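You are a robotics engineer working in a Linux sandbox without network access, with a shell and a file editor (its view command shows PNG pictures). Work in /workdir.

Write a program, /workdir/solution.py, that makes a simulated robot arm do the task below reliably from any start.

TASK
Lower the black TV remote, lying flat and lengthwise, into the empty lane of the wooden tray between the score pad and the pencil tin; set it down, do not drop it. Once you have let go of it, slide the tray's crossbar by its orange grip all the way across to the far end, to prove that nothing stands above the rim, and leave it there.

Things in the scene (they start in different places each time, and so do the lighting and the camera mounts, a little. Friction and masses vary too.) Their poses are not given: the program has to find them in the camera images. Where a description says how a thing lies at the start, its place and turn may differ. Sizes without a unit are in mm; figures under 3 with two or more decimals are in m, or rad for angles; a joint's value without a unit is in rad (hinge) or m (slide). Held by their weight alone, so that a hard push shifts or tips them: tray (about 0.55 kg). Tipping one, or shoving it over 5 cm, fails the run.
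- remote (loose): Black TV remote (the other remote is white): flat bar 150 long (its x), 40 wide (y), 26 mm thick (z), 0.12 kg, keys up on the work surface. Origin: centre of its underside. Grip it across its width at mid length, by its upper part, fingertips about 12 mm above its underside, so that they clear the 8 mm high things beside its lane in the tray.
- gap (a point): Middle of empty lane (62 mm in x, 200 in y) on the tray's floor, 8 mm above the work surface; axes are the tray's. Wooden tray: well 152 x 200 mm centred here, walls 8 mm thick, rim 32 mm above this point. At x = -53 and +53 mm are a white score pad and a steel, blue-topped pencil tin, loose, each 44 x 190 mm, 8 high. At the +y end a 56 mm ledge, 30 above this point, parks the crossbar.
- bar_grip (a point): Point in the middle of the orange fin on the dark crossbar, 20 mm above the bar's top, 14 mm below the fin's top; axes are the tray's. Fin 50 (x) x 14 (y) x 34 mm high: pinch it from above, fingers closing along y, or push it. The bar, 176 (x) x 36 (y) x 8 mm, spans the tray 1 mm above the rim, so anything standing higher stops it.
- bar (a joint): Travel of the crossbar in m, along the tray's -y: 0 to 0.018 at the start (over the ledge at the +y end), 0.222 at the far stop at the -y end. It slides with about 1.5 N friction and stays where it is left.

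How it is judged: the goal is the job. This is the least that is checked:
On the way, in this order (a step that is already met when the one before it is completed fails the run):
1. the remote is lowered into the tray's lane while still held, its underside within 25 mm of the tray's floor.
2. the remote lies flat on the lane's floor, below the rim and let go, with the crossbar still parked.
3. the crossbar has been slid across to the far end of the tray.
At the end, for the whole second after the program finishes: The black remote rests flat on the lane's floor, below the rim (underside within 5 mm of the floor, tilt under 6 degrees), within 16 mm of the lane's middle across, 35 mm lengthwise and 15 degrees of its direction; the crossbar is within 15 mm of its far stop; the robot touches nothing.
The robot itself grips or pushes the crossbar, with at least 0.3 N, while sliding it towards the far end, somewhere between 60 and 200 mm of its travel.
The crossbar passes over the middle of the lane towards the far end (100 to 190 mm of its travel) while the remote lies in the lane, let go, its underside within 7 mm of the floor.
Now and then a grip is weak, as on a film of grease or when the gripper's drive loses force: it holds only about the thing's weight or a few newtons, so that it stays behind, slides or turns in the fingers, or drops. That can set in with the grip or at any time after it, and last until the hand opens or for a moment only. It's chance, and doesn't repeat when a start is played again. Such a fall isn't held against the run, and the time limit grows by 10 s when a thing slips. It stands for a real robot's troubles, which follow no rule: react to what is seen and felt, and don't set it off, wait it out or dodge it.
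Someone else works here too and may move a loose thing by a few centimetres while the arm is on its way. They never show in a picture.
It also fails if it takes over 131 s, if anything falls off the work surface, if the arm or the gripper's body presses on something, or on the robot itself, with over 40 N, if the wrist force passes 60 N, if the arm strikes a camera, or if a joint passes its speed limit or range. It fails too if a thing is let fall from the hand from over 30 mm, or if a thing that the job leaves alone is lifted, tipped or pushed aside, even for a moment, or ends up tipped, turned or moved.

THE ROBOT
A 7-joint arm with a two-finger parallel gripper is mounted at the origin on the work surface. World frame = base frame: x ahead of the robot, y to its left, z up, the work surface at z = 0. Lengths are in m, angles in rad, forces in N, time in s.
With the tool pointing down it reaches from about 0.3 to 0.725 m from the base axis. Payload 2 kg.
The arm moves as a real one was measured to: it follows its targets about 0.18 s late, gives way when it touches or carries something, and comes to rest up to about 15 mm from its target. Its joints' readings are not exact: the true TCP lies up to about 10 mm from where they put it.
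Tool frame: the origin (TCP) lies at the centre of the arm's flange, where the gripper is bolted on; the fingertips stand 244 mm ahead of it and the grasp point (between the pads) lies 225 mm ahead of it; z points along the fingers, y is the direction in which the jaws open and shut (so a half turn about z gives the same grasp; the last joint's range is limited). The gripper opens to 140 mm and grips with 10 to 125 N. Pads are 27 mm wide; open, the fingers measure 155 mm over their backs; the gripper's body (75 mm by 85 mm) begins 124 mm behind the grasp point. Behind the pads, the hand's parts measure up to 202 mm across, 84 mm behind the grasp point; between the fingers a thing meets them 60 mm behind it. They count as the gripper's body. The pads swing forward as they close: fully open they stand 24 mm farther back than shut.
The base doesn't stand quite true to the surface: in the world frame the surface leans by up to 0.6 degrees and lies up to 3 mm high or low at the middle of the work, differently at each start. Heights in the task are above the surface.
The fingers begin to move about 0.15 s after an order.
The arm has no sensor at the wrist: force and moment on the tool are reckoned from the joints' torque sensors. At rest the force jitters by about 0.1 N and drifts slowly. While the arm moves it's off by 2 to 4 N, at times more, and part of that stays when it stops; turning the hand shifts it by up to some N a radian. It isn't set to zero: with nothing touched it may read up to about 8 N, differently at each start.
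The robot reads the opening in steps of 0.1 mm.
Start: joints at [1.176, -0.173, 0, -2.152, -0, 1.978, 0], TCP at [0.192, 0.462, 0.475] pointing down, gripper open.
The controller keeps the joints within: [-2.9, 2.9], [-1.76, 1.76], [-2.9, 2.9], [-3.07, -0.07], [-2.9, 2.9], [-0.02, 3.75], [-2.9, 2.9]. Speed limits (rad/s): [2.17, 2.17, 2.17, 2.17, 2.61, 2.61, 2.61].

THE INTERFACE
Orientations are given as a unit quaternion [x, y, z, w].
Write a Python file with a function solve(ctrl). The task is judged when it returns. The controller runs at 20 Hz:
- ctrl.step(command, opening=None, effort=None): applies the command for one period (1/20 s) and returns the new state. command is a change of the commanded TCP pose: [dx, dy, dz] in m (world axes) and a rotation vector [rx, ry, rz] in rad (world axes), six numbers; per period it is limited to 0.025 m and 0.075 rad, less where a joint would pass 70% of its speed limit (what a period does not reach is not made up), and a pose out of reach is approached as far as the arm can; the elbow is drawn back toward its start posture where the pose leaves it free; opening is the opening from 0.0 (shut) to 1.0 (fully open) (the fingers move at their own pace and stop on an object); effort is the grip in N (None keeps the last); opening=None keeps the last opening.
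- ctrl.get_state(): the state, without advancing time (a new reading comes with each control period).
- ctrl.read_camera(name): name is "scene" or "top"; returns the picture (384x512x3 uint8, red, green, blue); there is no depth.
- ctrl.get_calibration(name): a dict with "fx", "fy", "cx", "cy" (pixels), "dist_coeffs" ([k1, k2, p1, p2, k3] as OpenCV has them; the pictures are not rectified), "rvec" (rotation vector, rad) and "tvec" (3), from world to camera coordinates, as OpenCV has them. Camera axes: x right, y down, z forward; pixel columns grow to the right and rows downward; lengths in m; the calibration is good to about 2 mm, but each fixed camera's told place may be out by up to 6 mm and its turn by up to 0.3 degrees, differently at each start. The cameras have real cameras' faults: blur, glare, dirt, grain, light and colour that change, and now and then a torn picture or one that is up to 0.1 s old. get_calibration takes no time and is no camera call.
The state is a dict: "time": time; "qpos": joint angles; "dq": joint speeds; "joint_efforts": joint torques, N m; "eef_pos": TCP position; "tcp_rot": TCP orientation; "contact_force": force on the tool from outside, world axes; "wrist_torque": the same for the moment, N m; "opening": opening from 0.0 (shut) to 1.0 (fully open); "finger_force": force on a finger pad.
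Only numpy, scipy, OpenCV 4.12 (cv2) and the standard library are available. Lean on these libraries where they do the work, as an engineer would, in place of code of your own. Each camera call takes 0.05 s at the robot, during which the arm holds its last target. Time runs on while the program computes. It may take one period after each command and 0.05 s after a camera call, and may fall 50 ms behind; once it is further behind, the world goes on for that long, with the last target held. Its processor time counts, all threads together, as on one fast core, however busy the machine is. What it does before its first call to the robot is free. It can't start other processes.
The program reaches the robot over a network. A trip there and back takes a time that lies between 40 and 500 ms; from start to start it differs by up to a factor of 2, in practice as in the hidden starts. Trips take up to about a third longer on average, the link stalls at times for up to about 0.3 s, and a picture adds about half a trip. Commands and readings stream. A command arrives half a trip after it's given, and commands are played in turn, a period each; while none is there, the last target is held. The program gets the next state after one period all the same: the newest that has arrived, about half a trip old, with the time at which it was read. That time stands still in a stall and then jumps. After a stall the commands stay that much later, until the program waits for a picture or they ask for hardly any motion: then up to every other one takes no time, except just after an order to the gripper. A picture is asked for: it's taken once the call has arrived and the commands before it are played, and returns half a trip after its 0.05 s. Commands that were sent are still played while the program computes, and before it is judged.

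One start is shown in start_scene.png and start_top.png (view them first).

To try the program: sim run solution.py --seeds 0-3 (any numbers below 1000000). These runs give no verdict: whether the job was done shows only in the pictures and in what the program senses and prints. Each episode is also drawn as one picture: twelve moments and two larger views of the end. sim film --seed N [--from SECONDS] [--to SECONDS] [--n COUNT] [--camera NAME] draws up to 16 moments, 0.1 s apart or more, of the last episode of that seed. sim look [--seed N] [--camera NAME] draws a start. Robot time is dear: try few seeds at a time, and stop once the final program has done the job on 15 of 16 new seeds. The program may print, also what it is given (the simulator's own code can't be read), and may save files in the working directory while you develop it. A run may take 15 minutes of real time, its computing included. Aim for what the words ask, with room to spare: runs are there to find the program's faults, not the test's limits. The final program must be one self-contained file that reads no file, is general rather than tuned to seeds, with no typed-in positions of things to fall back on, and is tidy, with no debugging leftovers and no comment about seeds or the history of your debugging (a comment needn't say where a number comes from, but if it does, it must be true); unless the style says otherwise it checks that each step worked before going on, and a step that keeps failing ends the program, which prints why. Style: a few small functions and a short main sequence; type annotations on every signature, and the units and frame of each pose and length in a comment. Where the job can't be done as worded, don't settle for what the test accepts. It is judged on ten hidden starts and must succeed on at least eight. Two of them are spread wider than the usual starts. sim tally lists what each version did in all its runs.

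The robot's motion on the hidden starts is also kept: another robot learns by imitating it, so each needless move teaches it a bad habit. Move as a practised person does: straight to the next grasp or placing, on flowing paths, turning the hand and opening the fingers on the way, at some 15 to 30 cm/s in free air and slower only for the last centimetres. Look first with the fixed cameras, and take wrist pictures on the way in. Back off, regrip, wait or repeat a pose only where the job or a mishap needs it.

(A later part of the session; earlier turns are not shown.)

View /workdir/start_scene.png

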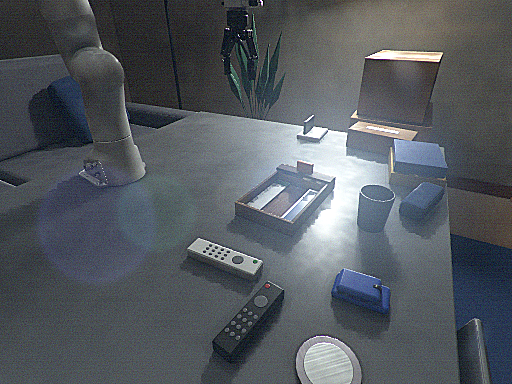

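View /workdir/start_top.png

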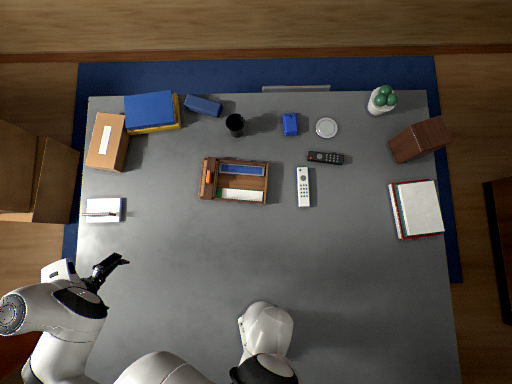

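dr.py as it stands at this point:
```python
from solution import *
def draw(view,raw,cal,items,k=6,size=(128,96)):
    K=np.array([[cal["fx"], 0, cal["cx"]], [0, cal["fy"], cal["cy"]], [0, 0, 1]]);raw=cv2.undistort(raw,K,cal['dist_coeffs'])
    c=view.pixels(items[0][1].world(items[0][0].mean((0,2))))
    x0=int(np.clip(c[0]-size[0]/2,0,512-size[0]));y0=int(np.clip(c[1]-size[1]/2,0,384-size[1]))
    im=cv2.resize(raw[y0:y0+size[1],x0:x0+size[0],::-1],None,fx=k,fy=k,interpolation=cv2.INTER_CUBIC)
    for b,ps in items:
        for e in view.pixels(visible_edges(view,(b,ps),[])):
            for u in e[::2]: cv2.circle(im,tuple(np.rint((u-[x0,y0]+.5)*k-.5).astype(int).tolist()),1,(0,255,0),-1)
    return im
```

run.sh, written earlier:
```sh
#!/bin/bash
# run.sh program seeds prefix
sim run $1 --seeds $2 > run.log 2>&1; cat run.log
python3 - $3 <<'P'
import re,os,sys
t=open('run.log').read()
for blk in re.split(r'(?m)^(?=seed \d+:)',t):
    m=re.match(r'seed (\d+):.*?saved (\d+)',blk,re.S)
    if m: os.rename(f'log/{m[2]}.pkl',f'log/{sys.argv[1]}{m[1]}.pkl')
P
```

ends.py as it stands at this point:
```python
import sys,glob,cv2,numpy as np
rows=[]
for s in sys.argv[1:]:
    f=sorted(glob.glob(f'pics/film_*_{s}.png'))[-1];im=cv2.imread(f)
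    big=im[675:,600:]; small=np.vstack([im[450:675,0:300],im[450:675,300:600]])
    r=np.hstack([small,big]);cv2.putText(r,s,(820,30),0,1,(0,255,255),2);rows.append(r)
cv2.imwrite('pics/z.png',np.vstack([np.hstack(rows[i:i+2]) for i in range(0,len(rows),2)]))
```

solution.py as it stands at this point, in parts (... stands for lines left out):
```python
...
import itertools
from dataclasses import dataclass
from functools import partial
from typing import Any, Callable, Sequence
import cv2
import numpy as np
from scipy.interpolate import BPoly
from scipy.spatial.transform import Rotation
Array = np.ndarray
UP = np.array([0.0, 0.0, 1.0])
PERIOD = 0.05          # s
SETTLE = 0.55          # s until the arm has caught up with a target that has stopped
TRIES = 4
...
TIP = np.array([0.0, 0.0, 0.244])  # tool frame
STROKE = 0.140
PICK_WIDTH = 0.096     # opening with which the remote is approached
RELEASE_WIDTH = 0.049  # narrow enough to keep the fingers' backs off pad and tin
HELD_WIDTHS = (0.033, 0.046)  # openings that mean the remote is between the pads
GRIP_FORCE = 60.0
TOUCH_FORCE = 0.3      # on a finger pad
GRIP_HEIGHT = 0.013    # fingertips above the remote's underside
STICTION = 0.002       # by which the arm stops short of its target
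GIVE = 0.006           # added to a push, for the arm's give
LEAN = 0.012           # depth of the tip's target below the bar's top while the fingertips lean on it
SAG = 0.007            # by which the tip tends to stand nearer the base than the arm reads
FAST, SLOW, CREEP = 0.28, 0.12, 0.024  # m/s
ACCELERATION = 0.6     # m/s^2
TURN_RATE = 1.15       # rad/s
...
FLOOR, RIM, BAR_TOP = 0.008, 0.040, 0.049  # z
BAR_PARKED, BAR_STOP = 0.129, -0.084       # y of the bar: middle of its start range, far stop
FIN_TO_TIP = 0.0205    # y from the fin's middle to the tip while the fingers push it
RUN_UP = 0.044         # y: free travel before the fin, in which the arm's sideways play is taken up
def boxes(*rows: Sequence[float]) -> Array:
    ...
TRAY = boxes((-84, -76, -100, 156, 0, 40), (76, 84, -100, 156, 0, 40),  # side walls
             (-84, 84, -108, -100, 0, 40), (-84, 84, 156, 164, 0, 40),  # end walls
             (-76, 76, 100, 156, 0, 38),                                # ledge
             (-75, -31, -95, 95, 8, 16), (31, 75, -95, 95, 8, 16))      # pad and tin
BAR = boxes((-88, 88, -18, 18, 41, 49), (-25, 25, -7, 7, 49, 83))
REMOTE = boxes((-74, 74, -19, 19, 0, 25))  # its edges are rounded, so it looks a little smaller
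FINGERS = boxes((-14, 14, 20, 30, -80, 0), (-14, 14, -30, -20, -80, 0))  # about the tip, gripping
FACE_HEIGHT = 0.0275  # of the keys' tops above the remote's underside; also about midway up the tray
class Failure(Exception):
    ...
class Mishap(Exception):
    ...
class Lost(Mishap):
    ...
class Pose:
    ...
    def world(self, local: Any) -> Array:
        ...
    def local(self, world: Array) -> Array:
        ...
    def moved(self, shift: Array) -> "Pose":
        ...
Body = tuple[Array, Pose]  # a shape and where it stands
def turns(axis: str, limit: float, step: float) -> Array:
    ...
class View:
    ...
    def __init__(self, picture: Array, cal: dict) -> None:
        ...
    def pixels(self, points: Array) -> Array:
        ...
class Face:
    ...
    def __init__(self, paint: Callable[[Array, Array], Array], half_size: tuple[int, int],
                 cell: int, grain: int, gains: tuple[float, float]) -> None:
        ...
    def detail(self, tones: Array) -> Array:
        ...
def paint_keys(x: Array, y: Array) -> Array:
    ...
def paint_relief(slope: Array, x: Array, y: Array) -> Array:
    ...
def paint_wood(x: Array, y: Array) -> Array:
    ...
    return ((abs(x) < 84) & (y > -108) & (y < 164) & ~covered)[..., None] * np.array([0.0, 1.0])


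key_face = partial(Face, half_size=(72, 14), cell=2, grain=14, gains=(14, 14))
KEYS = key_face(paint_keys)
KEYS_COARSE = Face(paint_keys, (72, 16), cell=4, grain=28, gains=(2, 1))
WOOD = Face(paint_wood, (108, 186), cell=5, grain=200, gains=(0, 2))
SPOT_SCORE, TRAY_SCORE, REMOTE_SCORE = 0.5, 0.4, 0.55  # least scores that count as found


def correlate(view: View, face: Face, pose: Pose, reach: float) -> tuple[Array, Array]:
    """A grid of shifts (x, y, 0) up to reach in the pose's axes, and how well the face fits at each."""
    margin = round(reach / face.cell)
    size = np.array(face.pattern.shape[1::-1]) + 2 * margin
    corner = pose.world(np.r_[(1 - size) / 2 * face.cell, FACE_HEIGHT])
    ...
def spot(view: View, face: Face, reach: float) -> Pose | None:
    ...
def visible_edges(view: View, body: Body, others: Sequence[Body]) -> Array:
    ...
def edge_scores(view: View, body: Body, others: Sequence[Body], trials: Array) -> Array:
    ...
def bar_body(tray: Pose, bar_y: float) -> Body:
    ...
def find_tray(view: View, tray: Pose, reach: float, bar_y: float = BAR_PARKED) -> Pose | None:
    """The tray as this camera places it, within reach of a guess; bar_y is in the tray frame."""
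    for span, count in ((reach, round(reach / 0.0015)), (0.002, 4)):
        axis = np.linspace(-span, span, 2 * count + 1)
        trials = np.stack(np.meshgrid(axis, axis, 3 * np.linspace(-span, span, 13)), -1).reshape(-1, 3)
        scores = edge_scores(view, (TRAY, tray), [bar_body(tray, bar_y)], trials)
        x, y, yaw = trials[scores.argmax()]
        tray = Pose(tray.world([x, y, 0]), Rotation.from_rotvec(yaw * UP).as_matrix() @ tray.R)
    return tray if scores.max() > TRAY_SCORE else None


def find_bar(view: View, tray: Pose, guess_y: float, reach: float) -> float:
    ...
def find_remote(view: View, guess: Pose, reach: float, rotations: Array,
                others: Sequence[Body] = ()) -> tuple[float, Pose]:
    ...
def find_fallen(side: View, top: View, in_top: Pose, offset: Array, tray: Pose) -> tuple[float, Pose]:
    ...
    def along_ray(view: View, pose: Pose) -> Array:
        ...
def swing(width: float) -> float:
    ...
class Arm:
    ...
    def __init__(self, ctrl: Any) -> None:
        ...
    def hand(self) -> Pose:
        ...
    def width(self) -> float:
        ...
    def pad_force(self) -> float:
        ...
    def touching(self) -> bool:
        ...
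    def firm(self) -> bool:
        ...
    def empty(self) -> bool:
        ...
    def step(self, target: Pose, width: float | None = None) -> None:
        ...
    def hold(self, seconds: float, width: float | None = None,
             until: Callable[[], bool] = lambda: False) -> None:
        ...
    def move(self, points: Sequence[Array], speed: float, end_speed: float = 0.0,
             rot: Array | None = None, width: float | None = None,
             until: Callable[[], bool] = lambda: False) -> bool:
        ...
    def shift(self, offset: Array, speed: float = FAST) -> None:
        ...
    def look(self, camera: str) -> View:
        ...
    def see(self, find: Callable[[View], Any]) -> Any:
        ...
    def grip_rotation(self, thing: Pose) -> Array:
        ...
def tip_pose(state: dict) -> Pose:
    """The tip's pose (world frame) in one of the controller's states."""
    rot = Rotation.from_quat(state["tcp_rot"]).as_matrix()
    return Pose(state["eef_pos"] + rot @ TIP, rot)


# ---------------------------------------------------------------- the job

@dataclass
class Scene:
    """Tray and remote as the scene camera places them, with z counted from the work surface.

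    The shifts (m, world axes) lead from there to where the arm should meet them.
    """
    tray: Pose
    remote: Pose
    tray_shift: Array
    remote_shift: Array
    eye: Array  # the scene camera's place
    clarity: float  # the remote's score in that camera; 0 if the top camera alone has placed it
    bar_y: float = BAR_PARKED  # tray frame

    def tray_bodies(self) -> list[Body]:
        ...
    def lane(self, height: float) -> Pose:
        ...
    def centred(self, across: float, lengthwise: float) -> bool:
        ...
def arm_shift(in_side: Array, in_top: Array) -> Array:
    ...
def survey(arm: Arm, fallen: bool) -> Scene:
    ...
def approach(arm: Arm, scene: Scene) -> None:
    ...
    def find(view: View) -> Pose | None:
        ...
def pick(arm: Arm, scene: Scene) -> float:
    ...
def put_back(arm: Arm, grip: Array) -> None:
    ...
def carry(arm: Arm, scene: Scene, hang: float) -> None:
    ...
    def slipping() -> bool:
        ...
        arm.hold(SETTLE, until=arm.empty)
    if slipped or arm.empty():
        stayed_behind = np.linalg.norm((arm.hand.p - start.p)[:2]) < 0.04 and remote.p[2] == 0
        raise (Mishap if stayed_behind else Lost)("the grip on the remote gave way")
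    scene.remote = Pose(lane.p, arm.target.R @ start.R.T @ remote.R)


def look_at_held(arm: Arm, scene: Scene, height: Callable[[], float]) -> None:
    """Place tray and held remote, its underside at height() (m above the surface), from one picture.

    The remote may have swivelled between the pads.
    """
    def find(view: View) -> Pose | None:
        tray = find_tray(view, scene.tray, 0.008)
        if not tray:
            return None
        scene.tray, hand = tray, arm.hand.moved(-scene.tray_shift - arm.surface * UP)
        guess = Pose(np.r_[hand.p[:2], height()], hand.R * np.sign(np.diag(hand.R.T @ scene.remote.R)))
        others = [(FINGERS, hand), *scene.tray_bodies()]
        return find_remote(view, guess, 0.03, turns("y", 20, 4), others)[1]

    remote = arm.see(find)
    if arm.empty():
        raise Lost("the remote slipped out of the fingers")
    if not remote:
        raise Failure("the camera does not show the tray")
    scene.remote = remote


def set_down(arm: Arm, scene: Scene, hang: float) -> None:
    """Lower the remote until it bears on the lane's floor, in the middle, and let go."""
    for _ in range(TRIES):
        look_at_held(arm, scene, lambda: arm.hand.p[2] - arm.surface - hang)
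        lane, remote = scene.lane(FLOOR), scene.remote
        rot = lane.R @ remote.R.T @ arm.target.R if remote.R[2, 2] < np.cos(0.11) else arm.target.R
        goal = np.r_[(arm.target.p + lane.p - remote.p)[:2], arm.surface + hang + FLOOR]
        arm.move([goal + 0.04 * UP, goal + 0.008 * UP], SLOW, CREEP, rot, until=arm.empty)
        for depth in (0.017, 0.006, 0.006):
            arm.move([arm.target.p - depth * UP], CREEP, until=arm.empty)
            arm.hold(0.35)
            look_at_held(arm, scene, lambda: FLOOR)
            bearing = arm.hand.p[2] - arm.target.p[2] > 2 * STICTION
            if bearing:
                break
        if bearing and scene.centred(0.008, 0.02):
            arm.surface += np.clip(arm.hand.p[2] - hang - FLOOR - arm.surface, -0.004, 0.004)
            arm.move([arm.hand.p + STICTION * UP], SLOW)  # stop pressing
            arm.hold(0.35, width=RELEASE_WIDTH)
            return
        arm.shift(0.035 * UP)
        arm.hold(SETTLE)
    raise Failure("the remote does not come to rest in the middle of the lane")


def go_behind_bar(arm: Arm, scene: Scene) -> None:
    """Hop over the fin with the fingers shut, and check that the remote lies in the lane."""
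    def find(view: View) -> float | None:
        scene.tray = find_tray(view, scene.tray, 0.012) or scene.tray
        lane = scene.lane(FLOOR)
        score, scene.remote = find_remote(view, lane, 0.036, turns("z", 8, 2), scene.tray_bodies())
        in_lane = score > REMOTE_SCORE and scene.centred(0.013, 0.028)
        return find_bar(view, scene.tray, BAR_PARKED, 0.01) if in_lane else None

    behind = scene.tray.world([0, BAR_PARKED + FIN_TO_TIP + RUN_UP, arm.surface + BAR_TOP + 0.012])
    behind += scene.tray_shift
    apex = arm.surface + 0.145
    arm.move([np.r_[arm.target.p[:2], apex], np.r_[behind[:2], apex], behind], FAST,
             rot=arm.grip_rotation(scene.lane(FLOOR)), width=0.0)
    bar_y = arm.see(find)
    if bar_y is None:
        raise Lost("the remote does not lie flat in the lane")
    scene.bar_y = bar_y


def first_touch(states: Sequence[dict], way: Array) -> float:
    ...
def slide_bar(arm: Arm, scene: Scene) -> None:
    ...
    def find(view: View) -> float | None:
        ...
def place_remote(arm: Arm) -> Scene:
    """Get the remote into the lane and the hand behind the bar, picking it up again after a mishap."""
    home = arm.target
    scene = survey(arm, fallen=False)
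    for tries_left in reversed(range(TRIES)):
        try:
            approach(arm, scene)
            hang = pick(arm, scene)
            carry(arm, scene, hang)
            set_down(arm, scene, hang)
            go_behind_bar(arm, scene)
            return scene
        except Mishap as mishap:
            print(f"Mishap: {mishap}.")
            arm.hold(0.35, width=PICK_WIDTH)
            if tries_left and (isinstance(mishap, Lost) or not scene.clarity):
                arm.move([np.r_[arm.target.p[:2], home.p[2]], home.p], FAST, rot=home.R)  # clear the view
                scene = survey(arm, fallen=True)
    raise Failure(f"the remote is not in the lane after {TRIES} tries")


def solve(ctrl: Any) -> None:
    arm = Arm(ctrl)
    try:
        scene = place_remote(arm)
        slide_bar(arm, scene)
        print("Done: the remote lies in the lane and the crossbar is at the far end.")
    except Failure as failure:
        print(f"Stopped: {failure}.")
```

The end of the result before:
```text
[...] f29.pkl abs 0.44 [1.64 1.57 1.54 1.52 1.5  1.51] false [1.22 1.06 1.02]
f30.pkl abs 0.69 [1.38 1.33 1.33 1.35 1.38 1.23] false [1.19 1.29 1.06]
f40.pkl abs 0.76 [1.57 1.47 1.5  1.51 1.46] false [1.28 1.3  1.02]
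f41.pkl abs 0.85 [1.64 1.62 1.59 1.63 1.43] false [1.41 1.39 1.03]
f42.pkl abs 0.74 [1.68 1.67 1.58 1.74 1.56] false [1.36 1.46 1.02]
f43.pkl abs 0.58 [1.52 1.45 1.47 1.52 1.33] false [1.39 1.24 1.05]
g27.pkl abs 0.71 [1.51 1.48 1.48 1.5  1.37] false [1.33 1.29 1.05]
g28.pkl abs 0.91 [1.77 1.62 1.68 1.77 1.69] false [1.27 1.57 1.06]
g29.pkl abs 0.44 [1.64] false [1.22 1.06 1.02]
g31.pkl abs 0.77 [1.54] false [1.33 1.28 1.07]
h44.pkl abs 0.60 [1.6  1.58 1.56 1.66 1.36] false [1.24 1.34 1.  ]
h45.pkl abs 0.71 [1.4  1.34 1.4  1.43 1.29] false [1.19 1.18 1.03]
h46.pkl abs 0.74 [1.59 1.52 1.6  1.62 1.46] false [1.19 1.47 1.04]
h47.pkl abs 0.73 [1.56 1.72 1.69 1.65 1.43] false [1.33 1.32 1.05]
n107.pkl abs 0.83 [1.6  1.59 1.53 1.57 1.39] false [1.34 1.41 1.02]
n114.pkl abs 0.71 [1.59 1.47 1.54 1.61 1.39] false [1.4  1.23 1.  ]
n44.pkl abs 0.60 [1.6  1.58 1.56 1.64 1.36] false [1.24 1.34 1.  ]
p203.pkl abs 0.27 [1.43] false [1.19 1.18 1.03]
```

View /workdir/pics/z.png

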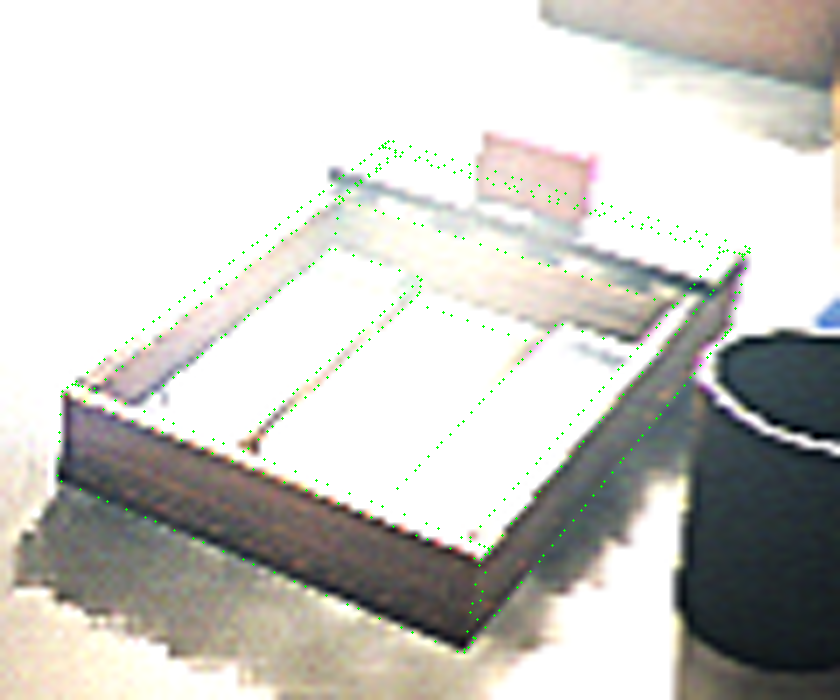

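```bash
cd /workdir && python3 - <<'P'
s=open('solution.py').read()
def rep(a,b):
    global s
    assert s.count(a)==1,(s.count(a),a)
    s=s.replace(a,b)
rep('''SPOT_SCORE, TRAY_SCORE, REMOTE_SCORE = 0.5, 0.4, 0.55  # least scores that count as found
''','''SPOT_SCORE, REMOTE_SCORE = 0.5, 0.55  # least scores that count as found
TRAY_SHARPNESS = 1.15  # least ratio of the tray's edge contrast to that around it, which glare leaves alone
''')
rep('''    return tray if scores.max() > TRAY_SCORE else None
''','''    axis = np.linspace(-0.012, 0.012, 5)
    around = np.stack(np.meshgrid(axis, axis, 0), -1).reshape(-1, 3)
    typical = np.median(edge_scores(view, (TRAY, tray), [bar_body(tray, bar_y)], around))
    return tray if scores.max() > TRAY_SHARPNESS * typical else None
''')
rep("which glare leaves alone","whatever the light")
open('solution.py','w').write(s)
P
cat solution.py rec_tail.py > dev.py; ./run.sh dev.py 203 q; sim tally | tail -2; python3 - <<'P'
import pickle,cv2,numpy as np
from dr import *
d=pickle.load(open('log/q203.pkl','rb'));P=d['pics'];print([(p[0],p[1]) for p in P])
top=View(P[0][2],d['cal']['top']);sc=View(P[1][2],d['cal']['scene']);ts=find_tray(sc,spot(top,WOOD,.42),.025)
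Q=[p for p in P if p[0] in('look_at_held','go_behind_bar','slide_bar')][:6]
o=[draw(View(im,d['cal'][n]),(255*(im/255)**2.5).astype(np.uint8),d['cal'][n],[(boxes((-19,19,-74,74,32,33)),ts)],5,(110,96)) for tag,n,im,st in Q]
while len(o)<6:o.append(o[0]*0)
cv2.imwrite('pics/z.png',np.vstack([np.hstack(o[:3]),np.hstack(o[3:])]))
P
```

View /workdir/pics/z.png

```text
seed 203: ran (79.02 s, 5.72 s of it while the program computed)
  peaks (forces smoothed over 0.04 s; joint_speed as a share of its limit): {'wrist_N': 14.35, 'joint_speed': 0.57}; upsets: ['remote was moved 23 mm at 5.8 s']
  printed:
    1.0 survey [641.  124.2   0.  -10.7   0. ] [ 639.5 -273.9    0.   148.5    0. ] [2.8 7.3 0. ] [3.8 2.5 0. ]
    6.6 approach [ 628.7 -253.2    0.   148.5    0. ] score 0.98
    10.2 pick surface 9.6 hang 14.1 w 36.4 hand-remote [-1.6 -2.4 23.7]
    13.7 held [14.2 25.4 52.3] [79.9  0.6] score 0.30 hand-target [-9.1  3.4 -2.5] tipz 66.6 rem-hand [27.8 19.4] tray [641.1 124.7 -10.5]
    16.1 held [ 14.  -50.    7.4] [78.4  0.2] score 0.63 hand-target [-1.2  3.2 11.9] tipz 25.0 rem-hand [ 24.2 -31.5] tray [640.7 125.3 -10.4]
    17.7 held [-12.3 -30.2  28. ] [78.6  0.5] score 0.46 hand-target [ 2.7  3.8 -5.9] tipz 42.2 rem-hand [-1.6 -7.8] tray [641.1 125.2 -10.7]
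    20.1 held [-13.6  -1.1   8. ] [79.7  0.6] score 0.56 hand-target [-9.9  0.5 12. ] tipz 25.1 rem-hand [-2.7 -3.6] tray [641.1 124.7 -10.7]
    21.7 held [ -8.8 -15.9  27.8] [79.7  0.9] score 0.50 hand-target [-0.6  2.5 -5.9] tipz 42.2 rem-hand [ -9.8 -20.6] tray [641.1 125.2 -10.5]
    23.9 held [-4.6  1.4  8. ] [79.7  0.2] score 0.42 hand-target [-10.6  -4.8   7.3] tipz 20.4 rem-hand [-3.8 -9.5] tray [641.4 126.8 -10.6]
    Mishap: the remote does not lie flat in the lane.
    33.6 survey [641.3 126.6   0.  -10.3   0. ] [647.  152.4   0.   75.    0. ] [2.6 6.1 0. ] [2.6 6.4 0. ]
    37.2 approach [647.  152.4   0.   75.    0. ] score 0.48
    39.1 pick surface 7.9 hang 14.6 w 37.3 hand-remote [-0.5 -3.5 22.4]
    41.1 held [-8.6 17.6 54.1] [78.1  0.1] score 0.50 hand-target [-0.2  3.6 -1. ] tipz 68.5 rem-hand [-4.9 15.3] tray [641.3 126.6 -10.7]
    43.7 held [ 2.2 -2.5  8.1] [78.3  0.1] score 0.58 hand-target [0.1 3.6 9. ] tipz 22.6 rem-hand [-3.4 13. ] tray [641.4 127.1 -10.5]
    Mishap: the remote does not lie flat in the lane.
    51.4 survey [641.4 127.1   0.  -10.5   0. ] [649.6 114.7   0.   81.    0. ] [2.6 5.9 0. ] [2.6 5.7 0. ]
    55.1 approach [649.6 114.7   0.   81.    0. ] score 0.41
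    57.3 pick surface 7.9 hang 14.8 w 41.8 hand-remote [-0.6 -3.  22.7]
    59.5 held [ 25.  -10.5  53.7] [80.   0.4] score 0.36 hand-target [-0.6  2.9 -0.8] tipz 69.0 rem-hand [ 23.2 -18.3] tray [641.3 126.6 -10.5]
    61.9 held [ -8.8 -16.1  -0.7] [79.5 16.4] score 0.51 hand-target [0.  1.5 6.6] tipz 20.4 rem-hand [ 10.5 -31.1] tray [640.8 126.7 -10.3]
    63.5 held [-22.7  20.8  30.3] [79.9  0.8] score 0.39 hand-target [ 3.   3.3 -3.8] tipz 45.0 rem-hand [1.  5.9] tray [641.3 126.6 -10.5]
    65.8 held [  7.7 -34.5   4.3] [77.8  8.1] score 0.59 hand-target [-9.   1.2  6. ] tipz 19.8 rem-hand [ 14.6 -27.4] tray [641.8 126.5 -10.9]
    67.5 held [-22.6 -16.3  29.2] [78.1  0.5] score 0.64 hand-target [ 0.5  3.4 -4.7] tipz 44.1 rem-hand [-21.6  -5.6] tray [641.4 127.1 -10.6]
    69.7 held [18.4 27.9  8. ] [78.6  0.2] score 0.49 hand-target [-8.2  0.9  0.9] tipz 14.7 rem-hand [10.2 20.4] tray [641.3 126.6 -10.5]
    71.1 held [17.7 11.9  7.9] [78.6  0.2] score 0.51 hand-target [-8.2  0.9  6.7] tipz 14.5 rem-hand [7.1 4.7] tray [641.8 126.5 -10.8]
    72.8 held [20.4 29.  23.4] [78.6  0.6] score 0.42 hand-target [ 0.4  2.9 -4.8] tipz 38.0 rem-hand [ 4.  19.6] tray [641.4 127.1 -10.7]
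    75.1 held [ 14.8 -49.9   7.7] [77.7  0.2] score 0.61 hand-target [0.3 2.9 1.6] tipz 15.4 rem-hand [  9.2 -32.7] tray [641.3 126.6 -10.7]
    76.3 held [ 27.2 -50.1   7.6] [77.7  0.2] score 0.59 hand-target [0.6 2.9 6.5] tipz 14.3 rem-hand [ 21.  -35.3] tray [641.3 126.6 -10.8]
    Stopped: the remote does not come to rest in the middle of the lane.
    saved 1139159
seed 203 drawn, picture: /workdir/pics/film_89_203.png
1 run
version 26, dev.py: 1 runs, on seeds 203; peak wrist force 14 N, highest fall 1 mm, largest shift of a thing to be left alone 11 mm
The program as it stands hasn't run.
[('survey', 'top'), ('survey', 'scene'), ('approach', 'scene'), ('look_at_held', 'scene'), ('look_at_held', 'scene'), ('look_at_held', 'scene'), ('look_at_held', 'scene'), ('look_at_held', 'scene'), ('look_at_held', 'scene'), ('go_behind_bar', 'scene'), ('go_behind_bar', 'scene'), ('survey', 'top'), ('survey', 'scene'), ('look_at_held', 'scene'), ('look_at_held', 'scene'), ('go_behind_bar', 'scene'), ('go_behind_bar', 'scene'), ('survey', 'top'), ('survey', 'scene'), ('look_at_held', 'scene'), ('look_at_held', 'scene'), ('look_at_held', 'scene'), ('look_at_held', 'scene'), ('look_at_held', 'scene'), ('look_at_held', 'scene'), ('look_at_held', 'scene'), ('look_at_held', 'scene'), ('look_at_held', 'scene'), ('look_at_held', 'scene')]
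```

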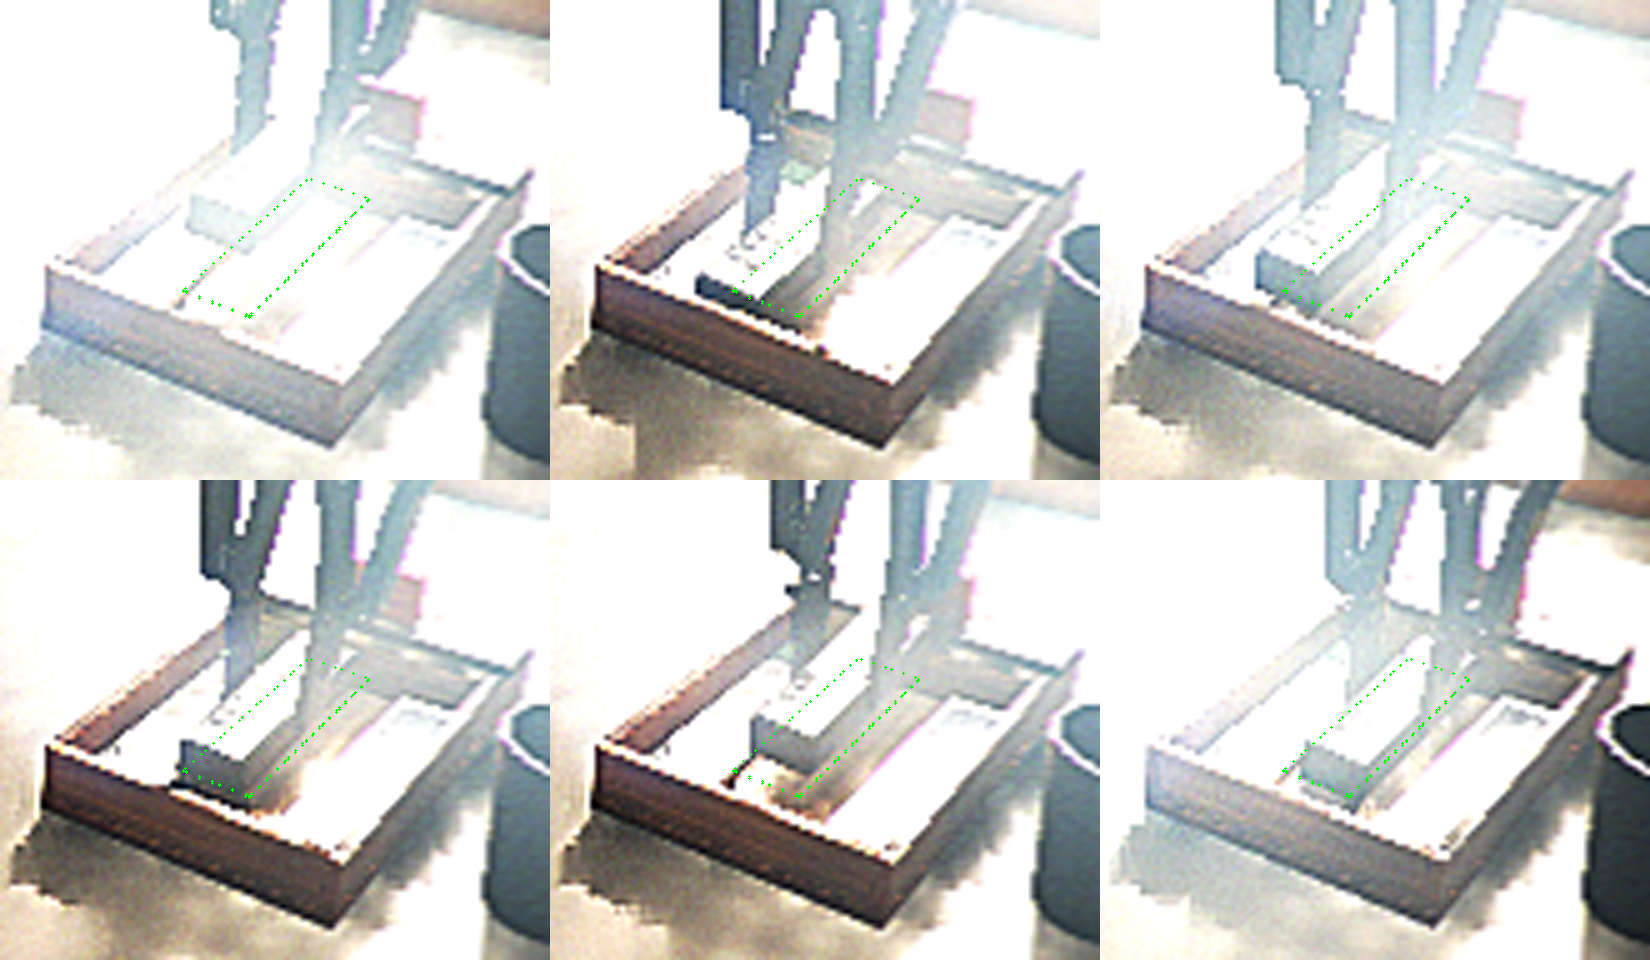

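```bash
cd /workdir && cat > t24.py <<'P'
# cache the three score terms for logged pictures
import pickle,glob,os,numpy as np
from solution import *
def terms(view,guess,reach,rots,others):
    eye=guess.local(view.eye);relief=key_face(partial(paint_relief,eye/eye[2]));o=[]
    for turn in rots:
        pose=Pose(guess.p,guess.R@turn);sh,k=correlate(view,KEYS,pose,reach)
        o.append((k+correlate(view,relief,pose,reach)[1],edge_scores(view,(REMOTE,pose),others,sh),pose.world(sh),Rotation.from_matrix(turn).magnitude()))
    return o
out=[]
for f in sorted(glob.glob('log/[cdehmq][0-9]*.pkl')+glob.glob('log/f4*.pkl')+['log/g27.pkl','log/f29.pkl','log/b6.pkl']):
    d=pickle.load(open(f,'rb'));P=d['pics'];name=os.path.basename(f)[:-4]
    top=View(P[0][2],d['cal']['top']);sc=View(P[1][2],d['cal']['scene'])
    tt=spot(top,WOOD,.42);tray=find_tray(sc,tt,.025);rt=spot(top,KEYS_COARSE,.55);shift=arm_shift(tray.p,tt.p)
    out.append((name,'survey',tray,terms(sc,rt,.026,turns('z',7.5,1.5),()),None))
    out.append((name,'none',tray,terms(sc,rt.moved(-.13*rt.p/np.linalg.norm(rt.p)),.06,turns('z',24,4),()),None))
    S=Scene(tray,rt,shift,shift,sc.eye,1);out.append((name,'emptylane',tray,terms(sc,S.lane(FLOOR),.036,turns('z',8,2),S.tray_bodies()),None))
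    L=[l for l in d['log'] if l[0]=='carry']
    if not L: continue
    g=tip_pose(L[0][3]);base=g.p[2]
    for i,(tag,n,im,st) in enumerate(P[:17]):
        if tag=='survey' and i>1 and name!='q203': break
        if n!='scene' or tag not in('approach','look_at_held','go_behind_bar'): continue
        v=View(im,d['cal'][n]);h=tip_pose(st)
        if tag=='approach': out.append((name,tag,tray,terms(v,rt,.06,turns('z',24,2),S.tray_bodies()),None));continue
        t=find_tray(v,tray,.008) or tray;R=h.R@g.R.T@rt.R;S=Scene(t,Pose(t.p,R),shift,shift,sc.eye,1)
        if tag=='look_at_held':
            z=h.p[2]-base;z=FLOOR if z<.018 else z;hand=h.moved(-shift-(base-.0135)*UP)
            guess=Pose(np.r_[hand.p[:2],z],hand.R*np.sign(np.diag(hand.R.T@R)));last=S
            out.append((name,'held',t,terms(v,guess,.03,turns('y',20,4),[(FINGERS,hand),*S.tray_bodies()]),hand.p))
        else: out.append((name,'lane',t,terms(v,last.lane(FLOOR),.036,turns('z',8,2),S.tray_bodies()),None))
pickle.dump(out,open('terms.pkl','wb'));print(len(out))
P
python3 t24.py && cat > t25.py <<'P'
import pickle,numpy as np,sys
from solution import *
np.set_printoptions(suppress=True,linewidth=220,precision=2)
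D=pickle.load(open('terms.pkl','rb'))
def best(T,f):
    r=[]
    for k,e,p,m in T:
        s=f(k,e)-.6*m;i=s.argmax();r.append((s[i],p[i],k[i],e[i]/np.median(e),m))
    return max(r,key=lambda x:x[0])
old=lambda k,e:k+e
FL,W=float(sys.argv[1]),float(sys.argv[2])
new=lambda k,e:np.maximum(k-FL,0)+W*(e/np.median(e)-1)
by={}
for name,tag,t,T,h in D:
    a,b=best(T,old),best(T,new);dv=np.linalg.norm(a[1]-b[1])*1e3
    by.setdefault(tag,[]).append((round(float(b[0]),2),name))
    if name=='q203' or (dv>2.9 and tag not in('none','emptylane')):
        f=lambda r:'%.2f ncc %.2f edge %.2f turn %.2f '%(r[0],r[2],r[3],r[4])+str((t.local(r[1])[:2]*1e3).round())+(' rel '+str(((r[1]-h)@t.R*1e3)[:2].round()) if h is not None else '')
        print(name,tag,'| old',f(a),'| new',f(b))
for k,v in by.items():
    v=sorted(v);print(k,len(v),'median',v[len(v)//2][0],v[-6:] if k in('none','emptylane') else v[:12])
P
python3 t25.py 0.4 1.0
```

```text
225
c12 held | old 1.07 ncc 0.41 edge 1.51 turn 0.00 [-14.   7.] rel [-0. 12.] | new 0.57 ncc 0.00 edge 1.57 turn 0.00 [-14.  11.] rel [-0. 16.]
c12 held | old 1.16 ncc 0.49 edge 1.41 turn 0.00 [  3. -10.] rel [2. 2.] | new 0.61 ncc 0.18 edge 1.73 turn 0.21 [ -5. -10.] rel [-6.  2.]
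c12 held | old 1.05 ncc 0.40 edge 1.34 turn 0.00 [  4. -10.] rel [2. 2.] | new 0.66 ncc 0.12 edge 1.78 turn 0.21 [ -4. -12.] rel [-6. -0.]
c12 lane | old 1.20 ncc 0.68 edge 1.13 turn 0.03 [  6. -10.] | new 0.58 ncc -0.14 edge 1.58 turn 0.00 [  2. -14.]
c7 held | old 1.14 ncc 0.45 edge 1.59 turn 0.00 [-1.  1.] rel [-4.  4.] | new 0.72 ncc 0.15 edge 1.72 turn 0.00 [ -1. -15.] rel [ -4. -12.]
c8 held | old 1.30 ncc 0.40 edge 1.96 turn 0.00 [-4. -1.] rel [ 4. -2.] | new 1.08 ncc -0.04 edge 2.08 turn 0.00 [-4.  3.] rel [4. 2.]
c8 held | old 1.33 ncc 0.47 edge 1.80 turn 0.07 [ 4. -9.] rel [  6. -10.] | new 0.92 ncc -0.06 edge 2.00 turn 0.14 [  4. -29.] rel [  6. -30.]
d15 held | old 1.09 ncc 0.48 edge 1.47 turn 0.00 [ -5. -14.] rel [  4. -10.] | new 0.67 ncc -0.20 edge 1.67 turn 0.00 [-11.  -8.] rel [-2. -4.]
d15 held | old 1.10 ncc 0.40 edge 1.41 turn 0.00 [-1.  3.] rel [-2. -4.] | new 0.54 ncc -0.07 edge 1.54 turn 0.00 [ -5. -15.] rel [ -6. -22.]
d16 held | old 1.18 ncc 0.78 edge 1.08 turn 0.00 [ 1. -5.] rel [ 2. -4.] | new 0.57 ncc 0.09 edge 1.57 turn 0.00 [ 10. -17.] rel [ 12. -16.]
e14 held | old 1.13 ncc 0.50 edge 1.61 turn 0.07 [-6. 27.] rel [-0. 22.] | new 0.74 ncc 0.05 edge 1.83 turn 0.14 [-16.  32.] rel [-11.  27.]
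e14 held | old 1.15 ncc 0.42 edge 1.60 turn 0.07 [-1.  1.] rel [ 3. 22.] | new 0.82 ncc -0.14 edge 1.82 turn 0.00 [-13.   8.] rel [-9. 28.]
e14 lane | old 1.35 ncc 0.72 edge 1.40 turn 0.03 [-3. -1.] | new 0.97 ncc 0.11 edge 1.97 turn 0.00 [-12. -16.]
e23 held | old 1.11 ncc 0.37 edge 1.44 turn 0.00 [-4.  1.] rel [-4. -0.] | new 0.54 ncc 0.03 edge 1.54 turn 0.00 [ -4. -17.] rel [ -4. -18.]
e24 lane | old 1.36 ncc 0.62 edge 1.83 turn 0.00 [0. 2.] | new 1.16 ncc 0.25 edge 2.16 turn 0.00 [12.  2.]
e25 held | old 1.03 ncc 0.56 edge 1.21 turn 0.00 [-0. -4.] rel [ 0. -8.] | new 0.60 ncc 0.02 edge 1.60 turn 0.00 [  8. -18.] rel [  8. -22.]
e26 held | old 1.23 ncc 0.65 edge 1.19 turn 0.00 [-0. -2.] rel [ 0. -6.] | new 0.69 ncc 0.06 edge 1.78 turn 0.14 [-6. 14.] rel [-6. 10.]
f40 held | old 1.24 ncc 0.47 edge 1.53 turn 0.00 [ 6. -4.] rel [-12.   4.] | new 0.63 ncc 0.13 edge 1.63 turn 0.00 [  6. -16.] rel [-12.  -8.]
f41 held | old 1.37 ncc 0.57 edge 1.85 turn 0.00 [-0. -8.] rel [-2. 20.] | new 1.06 ncc -0.18 edge 2.18 turn 0.21 [  1. -26.] rel [0. 2.]
f41 lane | old 1.38 ncc 0.60 edge 1.98 turn 0.00 [  6. -14.] | new 1.37 ncc 0.07 edge 2.37 turn 0.00 [ 14. -16.]
h45 lane | old 1.29 ncc 0.61 edge 1.34 turn 0.00 [  2. -10.] | new 0.68 ncc 0.13 edge 1.68 turn 0.00 [14. -8.]
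m114 held | old 1.24 ncc 0.72 edge 1.11 turn 0.00 [3. 1.] rel [-2. 10.] | new 0.64 ncc 0.11 edge 1.69 turn 0.07 [ -1. -25.] rel [ -6. -16.]
m114 lane | old 1.48 ncc 0.91 edge 1.25 turn 0.00 [ 2. -0.] | new 0.78 ncc 0.16 edge 1.78 turn 0.00 [ -2. -16.]
m41 lane | old 1.43 ncc 0.80 edge 1.59 turn 0.03 [  5. -11.] | new 1.27 ncc 0.15 edge 2.27 turn 0.00 [13. -9.]
q203 survey | old 1.24 ncc 0.93 edge 1.32 turn 0.03 [  73. -391.] | new 0.89 ncc 0.88 edge 1.41 turn 0.00 [  72. -392.]
q203 none | old 0.54 ncc 0.29 edge 1.19 turn 0.00 [ -34. -330.] | new 0.50 ncc -0.10 edge 1.63 turn 0.21 [ -79. -306.]
q203 emptylane | old 0.32 ncc 0.21 edge 0.94 turn 0.00 [28. 16.] | new 0.48 ncc -0.04 edge 1.48 turn 0.00 [-36. -24.]
q203 approach | old 0.98 ncc 0.67 edge 1.47 turn 0.00 [  58. -373.] | new 0.74 ncc 0.64 edge 1.51 turn 0.03 [  58. -373.]
q203 held | old 0.30 ncc 0.17 edge 0.97 turn 0.00 [12. 27.] rel [22. 26.] | new 0.32 ncc 0.06 edge 1.32 turn 0.00 [-16.  23.] rel [-6. 22.]
q203 held | old 0.64 ncc 0.38 edge 1.45 turn 0.00 [ 14. -50.] rel [ 30. -26.] | new 0.48 ncc 0.11 edge 1.48 turn 0.00 [-42. -41.] rel [-26. -18.]
q203 held | old 0.49 ncc 0.47 edge 1.02 turn 0.21 [ 15. -49.] rel [ 28. -28.] | new 0.47 ncc -0.09 edge 1.47 turn 0.00 [-19. -48.] rel [ -6. -26.]
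q203 held | old 0.56 ncc 0.36 edge 0.95 turn 0.00 [-14.  -1.] rel [-2. -4.] | new 0.54 ncc -0.05 edge 1.71 turn 0.28 [-35. -20.] rel [-24. -23.]
q203 held | old 0.49 ncc 0.26 edge 1.22 turn 0.00 [-11. -14.] rel [ -8. -20.] | new 0.49 ncc 0.14 edge 1.49 turn 0.00 [-7. 26.] rel [-4. 20.]
q203 held | old 0.42 ncc 0.22 edge 1.30 turn 0.00 [-5.  2.] rel [ -2. -10.] | new 0.49 ncc 0.08 edge 1.49 turn 0.00 [-7. 30.] rel [-4. 18.]
q203 lane | old 0.44 ncc 0.24 edge 1.25 turn 0.00 [-6. -1.] | new 0.50 ncc -0.07 edge 1.50 turn 0.00 [ -6. -25.]
q203 lane | old 0.45 ncc 0.25 edge 1.28 turn 0.00 [-6. -1.] | new 0.52 ncc -0.05 edge 1.52 turn 0.00 [ -6. -25.]
q203 held | old 0.46 ncc 0.33 edge 1.18 turn 0.07 [-11. -14.] rel [-10. -16.] | new 0.47 ncc -0.06 edge 1.47 turn 0.00 [-9. 20.] rel [-8. 18.]
q203 held | old 0.45 ncc 0.16 edge 1.61 turn 0.00 [  0. -15.] rel [-8.  0.] | new 0.64 ncc 0.11 edge 1.64 turn 0.00 [  2. -15.] rel [-6.  0.]
q203 lane | old 0.42 ncc 0.19 edge 1.49 turn 0.03 [ 4. -4.] | new 0.63 ncc 0.03 edge 1.65 turn 0.03 [  1. -16.]
q203 lane | old 0.43 ncc 0.23 edge 1.16 turn 0.00 [17. 28.] | new 0.63 ncc 0.01 edge 1.63 turn 0.00 [ -0. -16.]
survey 32 median 1.41 [(0.8, 'h45'), (0.89, 'q203'), (0.9, 'd14'), (0.9, 'e14'), (1.05, 'h44'), (1.05, 'm44'), (1.07, 'f29'), (1.19, 'e21'), (1.24, 'b6'), (1.24, 'c6'), (1.32, 'e20'), (1.32, 'e25')]
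none 32 median 0.51 [(0.68, 'f29'), (0.72, 'f41'), (0.72, 'm41'), (1.21, 'e24'), (1.25, 'e20'), (1.49, 'm107')]
emptylane 32 median 0.94 [(1.29, 'h44'), (1.29, 'm44'), (1.6, 'f41'), (1.6, 'm41'), (1.69, 'f42'), (1.7, 'e24')]
approach 35 median 1.6 [(0.74, 'q203'), (0.89, 'e14'), (0.91, 'h45'), (0.99, 'e21'), (1.11, 'h44'), (1.15, 'm44'), (1.18, 'f29'), (1.38, 'e25'), (1.44, 'd16'), (1.44, 'f43'), (1.45, 'h46'), (1.47, 'e20')]
held 63 median 0.84 [(0.32, 'q203'), (0.47, 'q203'), (0.47, 'q203'), (0.48, 'q203'), (0.49, 'q203'), (0.49, 'q203'), (0.54, 'c6'), (0.54, 'd15'), (0.54, 'e23'), (0.54, 'q203'), (0.57, 'c12'), (0.57, 'd16')]
lane 31 median 0.95 [(0.5, 'q203'), (0.52, 'q203'), (0.58, 'c12'), (0.63, 'q203'), (0.63, 'q203'), (0.68, 'h45'), (0.72, 'd16'), (0.78, 'm114'), (0.82, 'e26'), (0.83, 'e25'), (0.83, 'h44'), (0.84, 'm44')]
```

```bash
cd /workdir && sed -e 's/round(float(b\[0\]),2)/round(float(a[0]),2)/' -e 's/v\[:12\]/v[:16]/' t25.py > t26.py && python3 t26.py .4 1 | tail -6
```

```text
survey 32 median 1.4 [(1.06, 'h45'), (1.12, 'f29'), (1.18, 'd14'), (1.18, 'e14'), (1.21, 'e21'), (1.24, 'q203'), (1.27, 'g27'), (1.29, 'b6'), (1.29, 'c6'), (1.29, 'h44'), (1.29, 'm44'), (1.32, 'c12'), (1.34, 'e20'), (1.36, 'f40'), (1.38, 'e22'), (1.38, 'e25')]
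none 32 median 0.42 [(0.54, 'q203'), (0.55, 'm114'), (0.73, 'd14'), (0.73, 'e14'), (0.85, 'f41'), (0.85, 'm41')]
emptylane 32 median 0.75 [(0.82, 'm41'), (0.83, 'f40'), (0.84, 'e24'), (0.85, 'c7'), (0.85, 'e26'), (0.92, 'm107')]
approach 35 median 1.4 [(0.98, 'q203'), (1.09, 'f29'), (1.1, 'h45'), (1.11, 'e21'), (1.13, 'e14'), (1.19, 'g27'), (1.26, 'h44'), (1.29, 'm44'), (1.3, 'e20'), (1.33, 'd16'), (1.35, 'c12'), (1.35, 'e25'), (1.36, 'c6'), (1.36, 'f40'), (1.36, 'f41'), (1.37, 'b6')]
held 63 median 1.3 [(0.3, 'q203'), (0.42, 'q203'), (0.45, 'q203'), (0.46, 'q203'), (0.49, 'q203'), (0.49, 'q203'), (0.56, 'q203'), (0.64, 'q203'), (0.96, 'e21'), (0.99, 'c6'), (1.03, 'e25'), (1.04, 'e21'), (1.05, 'c12'), (1.06, 'c6'), (1.07, 'c12'), (1.09, 'd15')]
lane 31 median 1.41 [(0.42, 'q203'), (0.43, 'q203'), (0.44, 'q203'), (0.45, 'q203'), (1.2, 'c12'), (1.2, 'h44'), (1.23, 'm44'), (1.29, 'h45'), (1.35, 'e14'), (1.36, 'e24'), (1.36, 'e25'), (1.38, 'd16'), (1.38, 'f41'), (1.4, 'c8'), (1.41, 'e26'), (1.41, 'h47')]
```

```bash
cd /workdir && python3 - <<'P'
s=open('solution.py').read()
def rep(a,b):
    global s
    assert s.count(a)==1,(s.count(a),a)
    s=s.replace(a,b)
rep('''TRAY_SHARPNESS = 1.15 ''','''CLEAR_SCORE = 0.8      # a held remote that scores less is hidden by glare
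TRAY_SHARPNESS = 1.15 ''')
rep('''    bar_y: float = BAR_PARKED  # tray frame
''','''    bar_y: float = BAR_PARKED  # tray frame
    dazzled: bool = False  # whether glare hides the remote over the tray
''')
rep('''    The remote may have swivelled between the pads.
''','''    The remote may have swivelled between the pads. If glare hides it, the hand's pose has to do.
''')
rep('''        return find_remote(view, guess, 0.03, turns("y", 20, 4), others)[1]
''','''        score, seen = find_remote(view, guess, 0.03, turns("y", 20, 4), others)
        scene.dazzled = score < CLEAR_SCORE
        return guess if scene.dazzled else seen
''')
rep('''        in_lane = score > REMOTE_SCORE and scene.centred(0.013, 0.028)
''','''        scene.dazzled &= score < CLEAR_SCORE
        in_lane = scene.dazzled or (score > REMOTE_SCORE and scene.centred(0.013, 0.028))
''')
rep('''        scene = place_remote(arm)
''','''        scene = place_remote(arm)
        if scene.dazzled:
            print("Glare hides the remote: it was set down by feel, and only the crossbar can prove it.")
''')
open('solution.py','w').write(s)
P
awk 'length>110' solution.py; cat solution.py rec_tail.py > dev.py; ./run.sh dev.py 203 r; sim tally | tail -2; python3 - <<'P'
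import pickle,cv2,numpy as np
from dr import *
d=pickle.load(open('log/r203.pkl','rb'));P=d['pics']
top=View(P[0][2],d['cal']['top']);sc=View(P[1][2],d['cal']['scene']);ts=find_tray(sc,spot(top,WOOD,.42),.025)
Q=[p for p in P if p[0] in('look_at_held','go_behind_bar','slide_bar')][:6]
o=[draw(View(im,d['cal'][n]),(255*(im/255)**2.5).astype(np.uint8),d['cal'][n],[(boxes((-19,19,-74,74,32,33)),ts)],5,(110,96)) for tag,n,im,st in Q]
while len(o)<6:o.append(o[0]*0)
cv2.imwrite('pics/z.png',np.vstack([np.hstack(o[:3]),np.hstack(o[3:])]))
P
```

View /workdir/pics/z.png

```text
seed 203: ran (25.0 s, 1.6 s of it while the program computed)
  peaks (forces smoothed over 0.04 s; joint_speed as a share of its limit): {'wrist_N': 14.84, 'joint_speed': 0.57}; upsets: ['remote was moved 23 mm at 5.6 s']
  printed:
    1.0 survey [641.  124.2   0.  -10.7   0. ] [ 639.5 -273.9    0.   148.5    0. ] [2.8 7.3 0. ] [3.8 2.5 0. ]
    6.4 approach [ 628.7 -253.2    0.   148.5    0. ] score 0.97
    10.1 pick surface 9.5 hang 13.4 w 36.4 hand-remote [-1.4 -2.3 23. ]
    13.5 held [-9.6  1.2 52.5] [79.9  0.6] score 0.31 hand-target [-9.1  3.4 -2.5] tipz 66.0 rem-hand [0. 0.] tray [641.1 124.7 -10.5]
    15.7 held [-0.4 -2.4  8. ] [79.5  0.3] score 0.62 hand-target [-9.8  1.5  8. ] tipz 20.4 rem-hand [0. 0.] tray [641.1 125.2 -10.4]
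    18.5 behind bar 124.5 remote [ -3.5 -14.1   8. ] [81.3  0. ] score 0.47 tray [641.  124.7 -10.7]
    Glare hides the remote: it was set down by feel, and only the crossbar can prove it.
    23.4 bar at -81.5 tray [641.2 125.6 -10.7]
    Done: the remote lies in the lane and the crossbar is at the far end.
    saved 1139159
seed 203 drawn, picture: /workdir/pics/film_90_203.png
1 run
version 27, dev.py: 1 runs, on seeds 203; peak wrist force 15 N, highest fall 0 mm, largest shift of a thing to be left alone 0 mm
The program as it stands hasn't run.
```

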